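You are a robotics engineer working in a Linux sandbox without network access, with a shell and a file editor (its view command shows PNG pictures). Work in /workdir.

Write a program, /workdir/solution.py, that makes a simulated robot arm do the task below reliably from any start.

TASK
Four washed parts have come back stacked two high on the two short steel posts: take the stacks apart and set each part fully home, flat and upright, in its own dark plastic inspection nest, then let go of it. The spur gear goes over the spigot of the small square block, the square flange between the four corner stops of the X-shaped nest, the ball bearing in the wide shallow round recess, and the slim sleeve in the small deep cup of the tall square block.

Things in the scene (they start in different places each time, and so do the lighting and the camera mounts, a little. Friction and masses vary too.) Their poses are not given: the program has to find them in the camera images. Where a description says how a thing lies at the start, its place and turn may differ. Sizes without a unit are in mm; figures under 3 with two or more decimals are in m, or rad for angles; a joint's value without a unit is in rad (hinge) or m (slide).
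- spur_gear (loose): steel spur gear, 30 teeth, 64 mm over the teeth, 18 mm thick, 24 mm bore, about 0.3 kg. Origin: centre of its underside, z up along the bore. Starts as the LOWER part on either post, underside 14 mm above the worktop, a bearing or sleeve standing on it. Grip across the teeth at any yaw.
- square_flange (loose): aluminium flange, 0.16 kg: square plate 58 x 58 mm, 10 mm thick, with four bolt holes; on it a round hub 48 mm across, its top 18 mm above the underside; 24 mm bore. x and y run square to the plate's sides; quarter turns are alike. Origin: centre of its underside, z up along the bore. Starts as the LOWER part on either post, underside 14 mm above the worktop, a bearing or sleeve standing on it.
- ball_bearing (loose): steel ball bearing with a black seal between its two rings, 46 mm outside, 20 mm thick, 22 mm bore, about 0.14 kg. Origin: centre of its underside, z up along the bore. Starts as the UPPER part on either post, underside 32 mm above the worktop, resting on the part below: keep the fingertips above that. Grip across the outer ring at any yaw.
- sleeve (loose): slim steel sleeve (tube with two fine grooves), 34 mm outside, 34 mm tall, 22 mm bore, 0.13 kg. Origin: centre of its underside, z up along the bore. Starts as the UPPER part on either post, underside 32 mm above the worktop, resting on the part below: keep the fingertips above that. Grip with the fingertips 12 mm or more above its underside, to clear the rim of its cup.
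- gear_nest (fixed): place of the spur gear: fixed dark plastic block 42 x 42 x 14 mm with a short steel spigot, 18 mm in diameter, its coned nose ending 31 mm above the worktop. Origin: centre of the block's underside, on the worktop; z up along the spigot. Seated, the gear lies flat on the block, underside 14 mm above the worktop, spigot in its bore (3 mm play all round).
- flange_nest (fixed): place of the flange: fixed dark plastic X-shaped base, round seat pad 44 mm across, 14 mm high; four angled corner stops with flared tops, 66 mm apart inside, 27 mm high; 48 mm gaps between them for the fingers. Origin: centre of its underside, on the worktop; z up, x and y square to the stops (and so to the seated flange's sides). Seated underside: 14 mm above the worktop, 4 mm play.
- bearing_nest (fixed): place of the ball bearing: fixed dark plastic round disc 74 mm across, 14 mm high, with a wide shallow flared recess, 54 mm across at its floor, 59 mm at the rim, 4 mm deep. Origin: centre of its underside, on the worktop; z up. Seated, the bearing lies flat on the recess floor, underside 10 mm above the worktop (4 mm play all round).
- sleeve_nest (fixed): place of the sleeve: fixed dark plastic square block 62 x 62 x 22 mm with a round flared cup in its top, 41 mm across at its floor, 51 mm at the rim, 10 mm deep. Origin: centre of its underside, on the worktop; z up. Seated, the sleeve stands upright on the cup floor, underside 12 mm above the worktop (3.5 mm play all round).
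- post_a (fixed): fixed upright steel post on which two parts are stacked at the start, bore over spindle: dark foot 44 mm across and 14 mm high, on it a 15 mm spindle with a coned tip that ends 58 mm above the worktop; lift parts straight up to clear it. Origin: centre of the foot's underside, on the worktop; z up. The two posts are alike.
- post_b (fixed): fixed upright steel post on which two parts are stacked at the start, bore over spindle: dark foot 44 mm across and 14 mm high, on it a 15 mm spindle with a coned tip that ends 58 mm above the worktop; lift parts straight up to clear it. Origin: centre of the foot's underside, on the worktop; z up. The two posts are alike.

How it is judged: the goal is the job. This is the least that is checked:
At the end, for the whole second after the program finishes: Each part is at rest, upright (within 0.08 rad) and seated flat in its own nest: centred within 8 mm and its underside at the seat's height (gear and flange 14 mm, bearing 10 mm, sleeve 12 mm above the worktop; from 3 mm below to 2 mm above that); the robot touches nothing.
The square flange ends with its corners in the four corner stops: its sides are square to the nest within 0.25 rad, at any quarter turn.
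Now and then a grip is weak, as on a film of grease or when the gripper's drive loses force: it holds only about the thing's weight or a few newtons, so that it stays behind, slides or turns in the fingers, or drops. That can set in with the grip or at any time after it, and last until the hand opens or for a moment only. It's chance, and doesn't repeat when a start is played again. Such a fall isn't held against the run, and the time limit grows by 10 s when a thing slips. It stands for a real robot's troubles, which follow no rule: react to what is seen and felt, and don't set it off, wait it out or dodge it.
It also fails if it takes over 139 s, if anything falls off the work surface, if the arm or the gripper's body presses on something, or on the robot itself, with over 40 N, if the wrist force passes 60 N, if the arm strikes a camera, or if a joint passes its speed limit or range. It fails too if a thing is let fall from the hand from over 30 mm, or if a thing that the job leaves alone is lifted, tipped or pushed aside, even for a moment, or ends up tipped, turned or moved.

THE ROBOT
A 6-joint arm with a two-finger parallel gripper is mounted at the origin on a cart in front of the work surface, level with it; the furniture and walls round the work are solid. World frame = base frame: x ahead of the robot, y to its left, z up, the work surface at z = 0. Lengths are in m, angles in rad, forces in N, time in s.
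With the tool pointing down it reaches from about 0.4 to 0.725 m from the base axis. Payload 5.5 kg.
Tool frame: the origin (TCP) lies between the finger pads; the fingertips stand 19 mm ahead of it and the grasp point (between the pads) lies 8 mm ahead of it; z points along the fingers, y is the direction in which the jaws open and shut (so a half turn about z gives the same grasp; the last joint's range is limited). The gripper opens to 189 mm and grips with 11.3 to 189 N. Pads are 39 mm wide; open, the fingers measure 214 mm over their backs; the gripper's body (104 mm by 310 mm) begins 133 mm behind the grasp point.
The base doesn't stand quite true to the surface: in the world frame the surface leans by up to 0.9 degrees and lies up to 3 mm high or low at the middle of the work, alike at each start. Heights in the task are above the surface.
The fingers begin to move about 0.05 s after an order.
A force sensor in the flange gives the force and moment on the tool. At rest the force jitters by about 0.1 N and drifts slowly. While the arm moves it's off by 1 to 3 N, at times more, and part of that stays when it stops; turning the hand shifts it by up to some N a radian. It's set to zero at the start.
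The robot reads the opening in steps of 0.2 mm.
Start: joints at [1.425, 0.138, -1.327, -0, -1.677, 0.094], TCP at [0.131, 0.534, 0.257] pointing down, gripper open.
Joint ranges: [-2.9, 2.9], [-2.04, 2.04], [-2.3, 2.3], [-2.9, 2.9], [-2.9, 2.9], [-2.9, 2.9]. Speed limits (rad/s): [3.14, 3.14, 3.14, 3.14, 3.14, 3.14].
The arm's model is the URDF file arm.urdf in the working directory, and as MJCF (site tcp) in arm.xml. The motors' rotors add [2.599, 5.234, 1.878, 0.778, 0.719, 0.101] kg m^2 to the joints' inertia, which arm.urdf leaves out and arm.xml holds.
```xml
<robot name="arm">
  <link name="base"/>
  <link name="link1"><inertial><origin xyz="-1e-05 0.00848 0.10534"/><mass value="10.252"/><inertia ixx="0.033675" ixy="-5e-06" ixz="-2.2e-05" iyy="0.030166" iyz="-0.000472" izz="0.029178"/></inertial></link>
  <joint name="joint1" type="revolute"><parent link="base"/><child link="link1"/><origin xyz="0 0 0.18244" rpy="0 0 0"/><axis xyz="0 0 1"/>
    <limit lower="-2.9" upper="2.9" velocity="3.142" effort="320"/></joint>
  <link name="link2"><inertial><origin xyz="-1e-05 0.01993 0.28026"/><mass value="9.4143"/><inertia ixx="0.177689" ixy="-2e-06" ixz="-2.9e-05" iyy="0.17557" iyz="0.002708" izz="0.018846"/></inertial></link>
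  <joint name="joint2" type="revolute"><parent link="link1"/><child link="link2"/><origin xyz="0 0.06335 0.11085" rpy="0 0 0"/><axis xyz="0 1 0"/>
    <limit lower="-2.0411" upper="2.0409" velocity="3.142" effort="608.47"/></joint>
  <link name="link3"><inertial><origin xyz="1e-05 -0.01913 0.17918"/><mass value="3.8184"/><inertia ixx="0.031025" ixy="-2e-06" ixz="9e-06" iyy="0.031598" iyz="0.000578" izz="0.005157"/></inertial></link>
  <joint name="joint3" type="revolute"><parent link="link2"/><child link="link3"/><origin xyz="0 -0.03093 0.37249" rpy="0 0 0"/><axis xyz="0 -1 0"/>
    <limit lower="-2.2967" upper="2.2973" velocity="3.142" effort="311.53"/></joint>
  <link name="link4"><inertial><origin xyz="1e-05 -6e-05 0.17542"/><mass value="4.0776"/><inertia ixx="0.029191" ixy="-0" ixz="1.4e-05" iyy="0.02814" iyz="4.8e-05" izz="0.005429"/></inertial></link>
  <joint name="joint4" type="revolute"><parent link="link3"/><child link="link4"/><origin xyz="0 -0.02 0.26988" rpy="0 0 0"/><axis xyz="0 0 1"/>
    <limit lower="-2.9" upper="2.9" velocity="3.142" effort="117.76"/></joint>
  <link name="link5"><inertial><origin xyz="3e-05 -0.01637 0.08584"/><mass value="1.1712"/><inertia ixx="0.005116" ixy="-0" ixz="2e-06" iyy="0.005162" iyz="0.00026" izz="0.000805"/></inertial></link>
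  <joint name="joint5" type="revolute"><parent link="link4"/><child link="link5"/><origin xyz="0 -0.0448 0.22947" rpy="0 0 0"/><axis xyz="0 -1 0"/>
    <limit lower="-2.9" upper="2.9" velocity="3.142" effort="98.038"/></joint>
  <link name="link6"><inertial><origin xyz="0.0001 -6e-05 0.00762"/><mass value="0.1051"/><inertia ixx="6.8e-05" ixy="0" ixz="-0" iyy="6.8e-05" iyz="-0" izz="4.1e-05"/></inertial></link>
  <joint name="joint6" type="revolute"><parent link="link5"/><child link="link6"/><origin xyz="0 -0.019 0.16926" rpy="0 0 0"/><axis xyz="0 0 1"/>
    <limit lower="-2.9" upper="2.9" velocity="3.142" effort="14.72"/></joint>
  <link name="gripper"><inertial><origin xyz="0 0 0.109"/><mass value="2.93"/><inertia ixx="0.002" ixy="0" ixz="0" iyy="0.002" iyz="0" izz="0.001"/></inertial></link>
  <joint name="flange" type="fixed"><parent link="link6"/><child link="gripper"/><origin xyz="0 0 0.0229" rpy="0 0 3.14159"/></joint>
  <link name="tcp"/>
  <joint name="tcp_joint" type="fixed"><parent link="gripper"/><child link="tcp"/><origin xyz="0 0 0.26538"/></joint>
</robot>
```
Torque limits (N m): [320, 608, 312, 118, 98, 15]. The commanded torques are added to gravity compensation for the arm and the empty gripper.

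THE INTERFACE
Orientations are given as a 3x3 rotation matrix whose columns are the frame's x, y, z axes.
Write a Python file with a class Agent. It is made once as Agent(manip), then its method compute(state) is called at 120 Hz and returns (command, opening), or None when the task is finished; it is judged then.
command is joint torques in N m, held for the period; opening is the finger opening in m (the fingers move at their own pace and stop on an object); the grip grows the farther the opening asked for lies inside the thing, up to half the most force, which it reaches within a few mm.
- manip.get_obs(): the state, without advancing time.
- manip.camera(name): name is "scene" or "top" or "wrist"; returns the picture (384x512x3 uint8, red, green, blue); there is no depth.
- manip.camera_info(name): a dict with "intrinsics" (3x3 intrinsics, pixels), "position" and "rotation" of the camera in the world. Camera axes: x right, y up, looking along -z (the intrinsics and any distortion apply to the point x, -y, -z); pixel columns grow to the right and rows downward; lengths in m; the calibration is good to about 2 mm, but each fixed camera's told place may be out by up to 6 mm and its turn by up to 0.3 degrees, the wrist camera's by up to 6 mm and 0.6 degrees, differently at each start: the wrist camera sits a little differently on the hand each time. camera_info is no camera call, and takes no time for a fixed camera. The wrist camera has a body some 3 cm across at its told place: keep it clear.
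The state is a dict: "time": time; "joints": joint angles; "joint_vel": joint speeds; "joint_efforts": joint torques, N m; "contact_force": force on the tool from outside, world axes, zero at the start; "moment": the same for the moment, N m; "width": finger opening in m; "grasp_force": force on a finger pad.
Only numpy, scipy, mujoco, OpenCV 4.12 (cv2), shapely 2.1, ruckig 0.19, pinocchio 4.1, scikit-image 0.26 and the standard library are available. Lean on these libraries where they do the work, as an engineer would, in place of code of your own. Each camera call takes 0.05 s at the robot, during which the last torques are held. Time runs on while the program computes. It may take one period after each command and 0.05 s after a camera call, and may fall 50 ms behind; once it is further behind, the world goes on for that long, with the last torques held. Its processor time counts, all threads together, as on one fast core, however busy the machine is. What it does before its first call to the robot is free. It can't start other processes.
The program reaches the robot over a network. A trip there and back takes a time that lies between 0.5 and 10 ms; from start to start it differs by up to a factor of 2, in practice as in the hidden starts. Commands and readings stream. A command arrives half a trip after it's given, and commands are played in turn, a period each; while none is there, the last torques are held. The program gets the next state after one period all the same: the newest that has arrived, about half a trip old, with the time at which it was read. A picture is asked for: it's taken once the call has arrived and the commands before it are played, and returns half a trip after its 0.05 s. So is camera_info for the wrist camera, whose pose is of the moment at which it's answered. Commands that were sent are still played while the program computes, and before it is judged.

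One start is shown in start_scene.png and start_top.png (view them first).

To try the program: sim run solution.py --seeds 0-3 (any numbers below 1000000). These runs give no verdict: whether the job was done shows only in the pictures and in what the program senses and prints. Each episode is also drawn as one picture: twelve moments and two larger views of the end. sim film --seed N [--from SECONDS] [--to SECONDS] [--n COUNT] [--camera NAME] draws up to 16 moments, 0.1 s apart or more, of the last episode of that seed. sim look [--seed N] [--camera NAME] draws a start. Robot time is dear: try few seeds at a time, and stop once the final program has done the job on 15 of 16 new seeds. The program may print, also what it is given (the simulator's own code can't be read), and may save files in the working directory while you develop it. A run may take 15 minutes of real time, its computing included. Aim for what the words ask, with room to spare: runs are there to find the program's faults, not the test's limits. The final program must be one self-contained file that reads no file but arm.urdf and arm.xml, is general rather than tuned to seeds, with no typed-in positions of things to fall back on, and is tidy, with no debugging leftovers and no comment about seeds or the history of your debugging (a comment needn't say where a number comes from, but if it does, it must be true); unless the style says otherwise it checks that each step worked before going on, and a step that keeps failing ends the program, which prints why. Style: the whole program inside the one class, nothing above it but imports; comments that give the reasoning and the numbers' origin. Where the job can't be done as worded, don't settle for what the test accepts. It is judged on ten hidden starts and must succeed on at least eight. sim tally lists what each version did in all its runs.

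View /workdir/start_scene.png

View /workdir/start_top.png

```bash
cd /workdir; ls -la; cat arm.xml; sim --help; sim run --help; sim look --help; sim film --help; nproc
```

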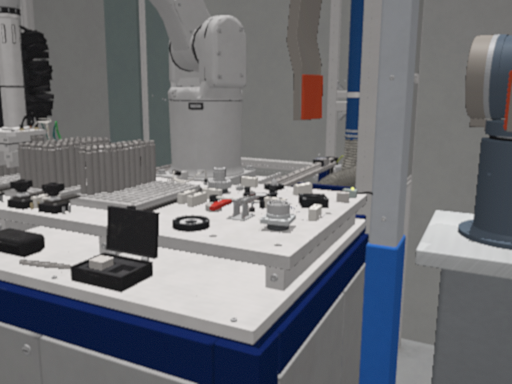

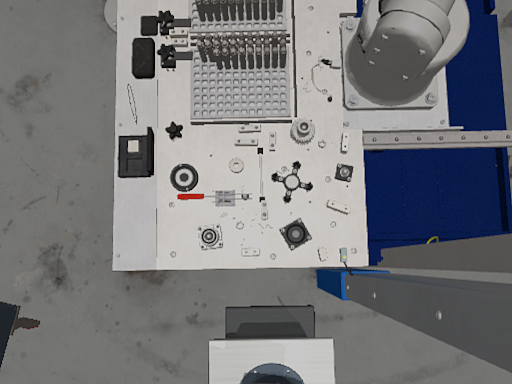

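```text
total 512
drwxr-xr-x  3 agent agent   4096 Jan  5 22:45 .
drwxr-xr-x 23 root  root    4096 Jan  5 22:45 ..
-rw-r--r--  1 agent agent   3053 Jan  1  1970 arm.urdf
-rw-r--r--  1 agent agent   2090 Jan  1  1970 arm.xml
drwxr-xr-x  2 agent agent   4096 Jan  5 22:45 pics
-rw-r--r--  1 agent agent 235377 Jan  1  1970 start_scene.png
-rw-r--r--  1 agent agent 264870 Jan  1  1970 start_top.png
<mujoco model="arm">
  <compiler angle="radian" eulerseq="XYZ"/>
  <worldbody>
    <body name="link1" pos="0 0 0.18244" euler="0 0 0">
      <joint name="joint1" axis="0 0 1" range="-2.9 2.9" armature="2.6"/>
      <inertial pos="-1e-05 0.00848 0.10534" mass="10.252" fullinertia="0.033675 0.030166 0.029178 -5e-06 -2.2e-05 -0.000472"/>
      <body name="link2" pos="0 0.06335 0.11085" euler="0 0 0">
        <joint name="joint2" axis="0 1 0" range="-2.0411 2.0409" armature="5.23"/>
        <inertial pos="-1e-05 0.01993 0.28026" mass="9.4143" fullinertia="0.177689 0.17557 0.018846 -2e-06 -2.9e-05 0.002708"/>
        <body name="link3" pos="0 -0.03093 0.37249" euler="0 0 0">
          <joint name="joint3" axis="0 -1 0" range="-2.2967 2.2973" armature="1.88"/>
          <inertial pos="1e-05 -0.01913 0.17918" mass="3.8184" fullinertia="0.031025 0.031598 0.005157 -2e-06 9e-06 0.000578"/>
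          <body name="link4" pos="0 -0.02 0.26988" euler="0 0 0">
            <joint name="joint4" axis="0 0 1" range="-2.9 2.9" armature="0.778"/>
            <inertial pos="1e-05 -6e-05 0.17542" mass="4.0776" fullinertia="0.029191 0.02814 0.005429 -0 1.4e-05 4.8e-05"/>
            <body name="link5" pos="0 -0.0448 0.22947" euler="0 0 0">
              <joint name="joint5" axis="0 -1 0" range="-2.9 2.9" armature="0.719"/>
              <inertial pos="3e-05 -0.01637 0.08584" mass="1.1712" fullinertia="0.005116 0.005162 0.000805 -0 2e-06 0.00026"/>
              <body name="link6" pos="0 -0.019 0.16926" euler="0 0 0">
                <joint name="joint6" axis="0 0 1" range="-2.9 2.9" armature="0.101"/>
                <inertial pos="0.0001 -6e-05 0.00762" mass="0.1051" fullinertia="6.8e-05 6.8e-05 4.1e-05 0 -0 -0"/>
                <body name="gripper" pos="0 0 0.0229" euler="0 0 3.14159">
                  <inertial pos="0 0 0.109" mass="2.93" diaginertia="0.002 0.002 0.001"/>
                  <site name="tcp" pos="0 0 0.26538"/>
                </body>
              </body>
            </body>
          </body>
        </body>
      </body>
    </body>
  </worldbody>
</mujoco>usage: sim [-h] {run,look,film,tally} ...

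positional arguments:
  {run,look,film,tally}

options:
  -h, --help            show this help message and exit
usage: sim run [-h] [--seeds SEEDS] [--film] program

positional arguments:
  program

options:
  -h, --help     show this help message and exit
  --seeds SEEDS
  --film
usage: sim look [-h] [--seed SEED] [--camera CAMERA]

options:
  -h, --help       show this help message and exit
  --seed SEED
  --camera CAMERA
usage: sim film [-h] [--seed SEED] [--from START] [--to STOP] [--n N]
                [--camera CAMERA]

options:
  -h, --help       show this help message and exit
  --seed SEED
  --from START
  --to STOP
  --n N
  --camera CAMERA
4
```

```bash
cd /workdir; for s in 0 1 2 3; do sim look --seed $s --camera top; done; sim look --seed 0 --camera wrist; sim look --seed 1; ls pics; sim tally
```

```text
picture: /workdir/pics/look_1.png
picture: /workdir/pics/look_2.png
picture: /workdir/pics/look_3.png
picture: /workdir/pics/look_4.png
picture: /workdir/pics/look_5.png
picture: /workdir/pics/look_6.png
look_1.png
look_2.png
look_3.png
look_4.png
look_5.png
look_6.png
no runs yet
```

```bash
cd /workdir; python3 -c "
import cv2,numpy as np
im=[cv2.imread(f'pics/look_{i}.png') for i in range(1,7)]
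print([i.shape for i in im])
c=[cv2.resize(i[90:290,130:390],None,fx=3,fy=3,interpolation=cv2.INTER_CUBIC) for i in im[:4]]
cv2.imwrite('m.png',np.vstack([np.hstack(c[:2]),np.hstack(c[2:])]))
"
```

View /workdir/m.png

View /workdir/pics/look_5.png

```text
[(384, 512, 3), (384, 512, 3), (384, 512, 3), (384, 512, 3), (384, 512, 3), (384, 512, 3)]
```

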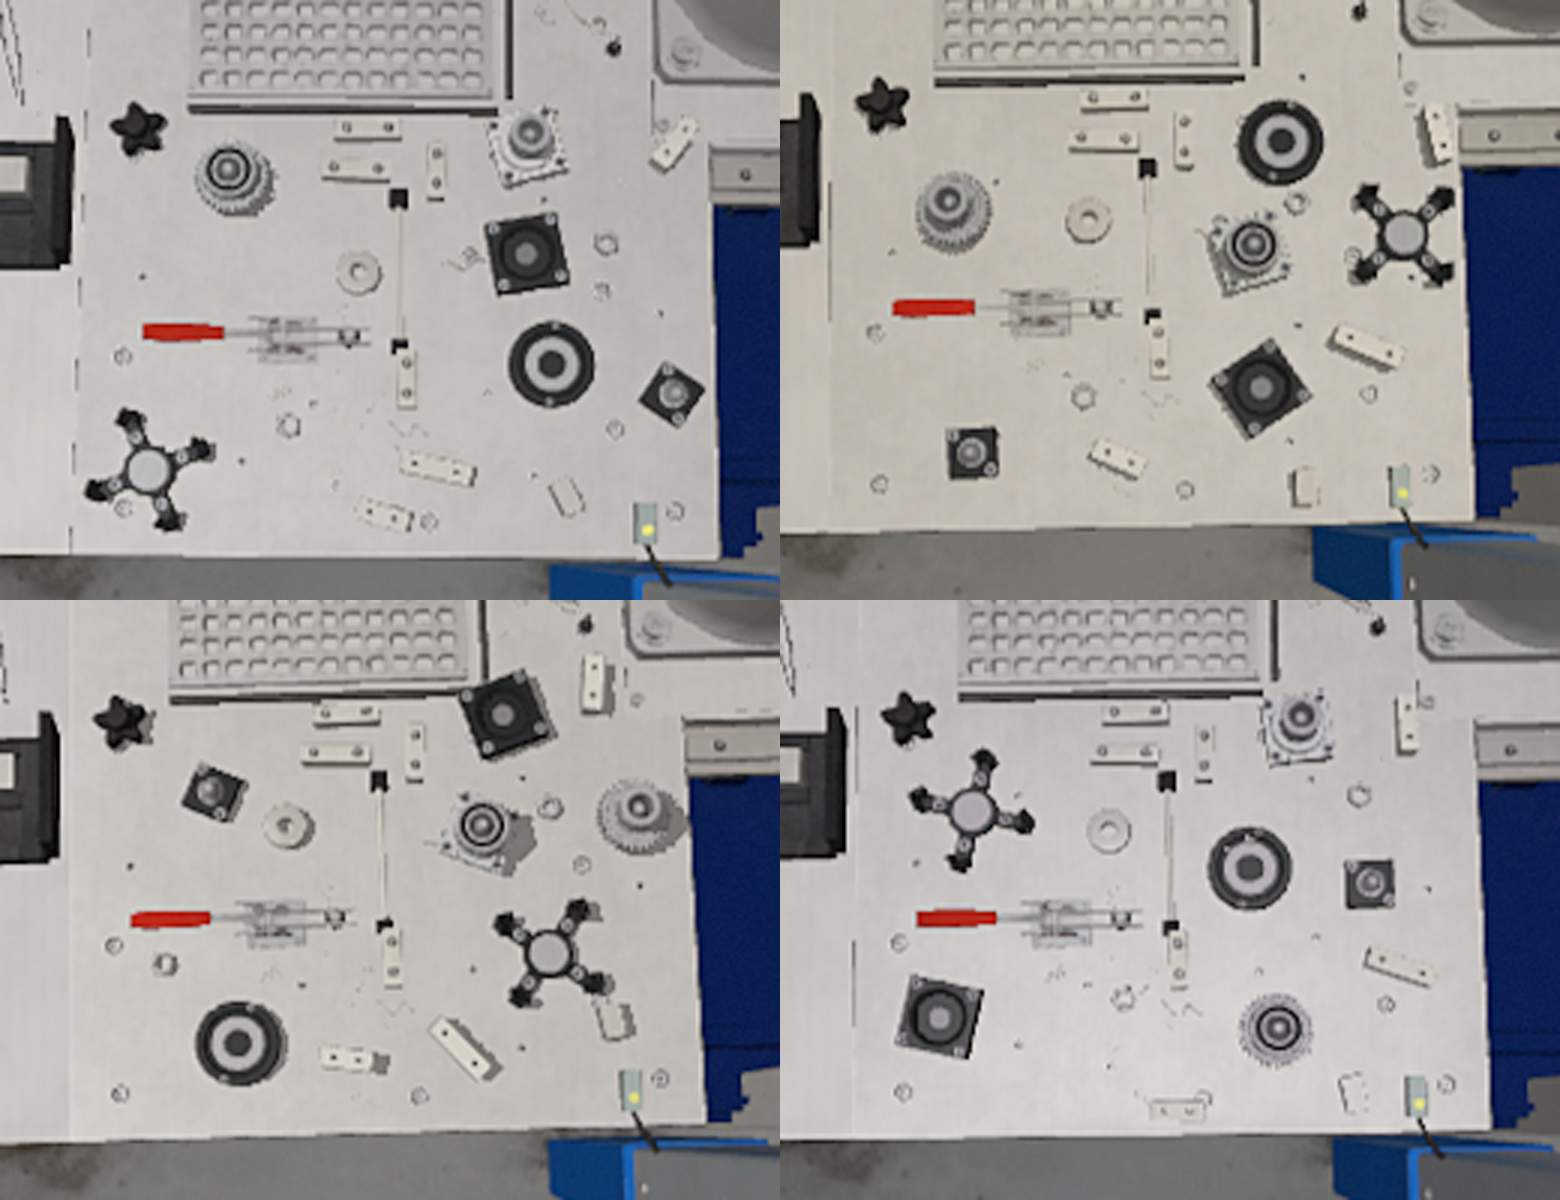

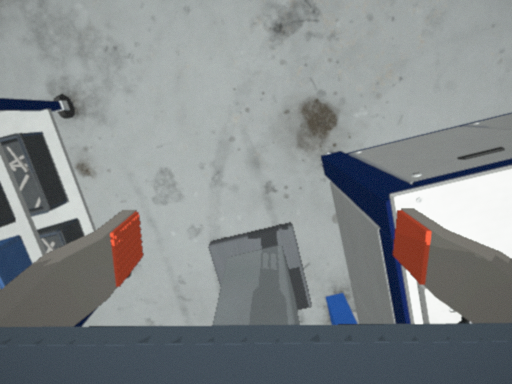

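```bash
cd /workdir; mkdir -p d; cat > probe.py <<'E'
import numpy as np, cv2, pickle, time
class Agent:
    def __init__(s,m):
        s.m=m
    def compute(s,st):
        np.set_printoptions(precision=4,suppress=True)
        print(st)
        o={}
        for n in ('top','scene','wrist'):
            i=s.m.camera_info(n); print(n,i); o[n]=(s.m.camera(n),i)
        o['st']=st
        pickle.dump(o,open('/workdir/d/probe_%d.pkl'%(int(o['top'][0].sum())),'wb'))
        return None
E
sim run probe.py --seeds 0-1; ls d
```

```text
seed 0: ran (1.45 s)
  peaks (forces smoothed over 0.04 s; joint_speed as a share of its limit): {'wrist_N': 0.23, 'joint_speed': 0.0}
  printed:
    {'time': 0.0, 'joints': array([ 1.4246,  0.138 , -1.3278,  0.0001, -1.6767,  0.0936]), 'joint_vel': array([ 0.0004, -0.0002, -0.0007, -0.0003, -0.0006, -0.    ]), 'joint_efforts': array([ -0.0066, -52.9429,  44.3339,  -2.5917,   0.1308,   0.0064]), 'contact_force': array([0., 0., 0.]), 'moment': array([-0.    , -0.0005,  0.0003]), 'grasp_force': 0.0, 'width': 0.188595}
    top {'intrinsics': array([[524.2051,   0.    , 258.7748],
           [  0.    , 524.2051, 190.9977],
           [  0.    ,   0.    ,   1.    ]]), 'position': array([0.3493, 0.049 , 1.3546]), 'rotation': array([[ 0.0026,  0.9891, -0.1474],
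           [-0.9999,  0.0051,  0.0161],
           [ 0.0167,  0.1473,  0.989 ]])}
    scene {'intrinsics': array([[483.6561,   0.    , 253.7001],
           [  0.    , 483.6561, 183.8906],
           [  0.    ,   0.    ,   1.    ]]), 'position': array([0.0653, 0.9807, 0.2498]), 'rotation': array([[-0.9127,  0.0581, -0.4046],
           [-0.4083, -0.174 ,  0.8961],
           [-0.0183,  0.983 ,  0.1825]])}
    wrist {'intrinsics': array([[344.3187,   0.    , 260.3207],
           [  0.    , 344.3187, 192.3332],
           [  0.    ,   0.    ,   1.    ]]), 'position': array([0.1475, 0.6213, 0.4822]), 'rotation': array([[ 0.9712,  0.2312,  0.0581],
           [-0.2383,  0.9423,  0.235 ],
           [-0.0004, -0.2421,  0.9703]])}
seed 1: ran (1.45 s)
  peaks (forces smoothed over 0.04 s; joint_speed as a share of its limit): {'wrist_N': 0.23, 'joint_speed': 0.0}
  printed:
    {'time': 0.0, 'joints': array([ 1.4246,  0.138 , -1.3278,  0.0001, -1.6767,  0.0936]), 'joint_vel': array([-0.0001,  0.0001, -0.0006, -0.    ,  0.0008,  0.0006]), 'joint_efforts': array([ -0.0031, -52.964 ,  44.3419,  -2.5893,   0.1486,   0.0149]), 'contact_force': array([0., 0., 0.]), 'moment': array([0.006 , 0.004 , 0.0023]), 'grasp_force': 0.0, 'width': 0.188595}
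    top {'intrinsics': array([[524.2051,   0.    , 258.7748],
           [  0.    , 524.2051, 190.9977],
           [  0.    ,   0.    ,   1.    ]]), 'position': array([0.3491, 0.0382, 1.3503]), 'rotation': array([[-0.0192,  0.9922, -0.123 ],
           [-0.9996, -0.0167,  0.0211],
           [ 0.0189,  0.1234,  0.9922]])}
    scene {'intrinsics': array([[483.6561,   0.    , 253.7001],
           [  0.    , 483.6561, 183.8906],
           [  0.    ,   0.    ,   1.    ]]), 'position': array([0.0815, 0.9991, 0.2522]), 'rotation': array([[-0.899 ,  0.0856, -0.4296],
           [-0.438 , -0.1704,  0.8827],
           [ 0.0023,  0.9817,  0.1906]])}
    wrist {'intrinsics': array([[344.3187,   0.    , 260.3207],
           [  0.    , 344.3187, 192.3332],
           [  0.    ,   0.    ,   1.    ]]), 'position': array([0.1475, 0.6213, 0.4822]), 'rotation': array([[ 0.9712,  0.2312,  0.0581],
           [-0.2383,  0.9423,  0.235 ],
           [-0.0004, -0.2421,  0.9703]])}
2 run
probe_72310226.pkl
probe_73628083.pkl
```

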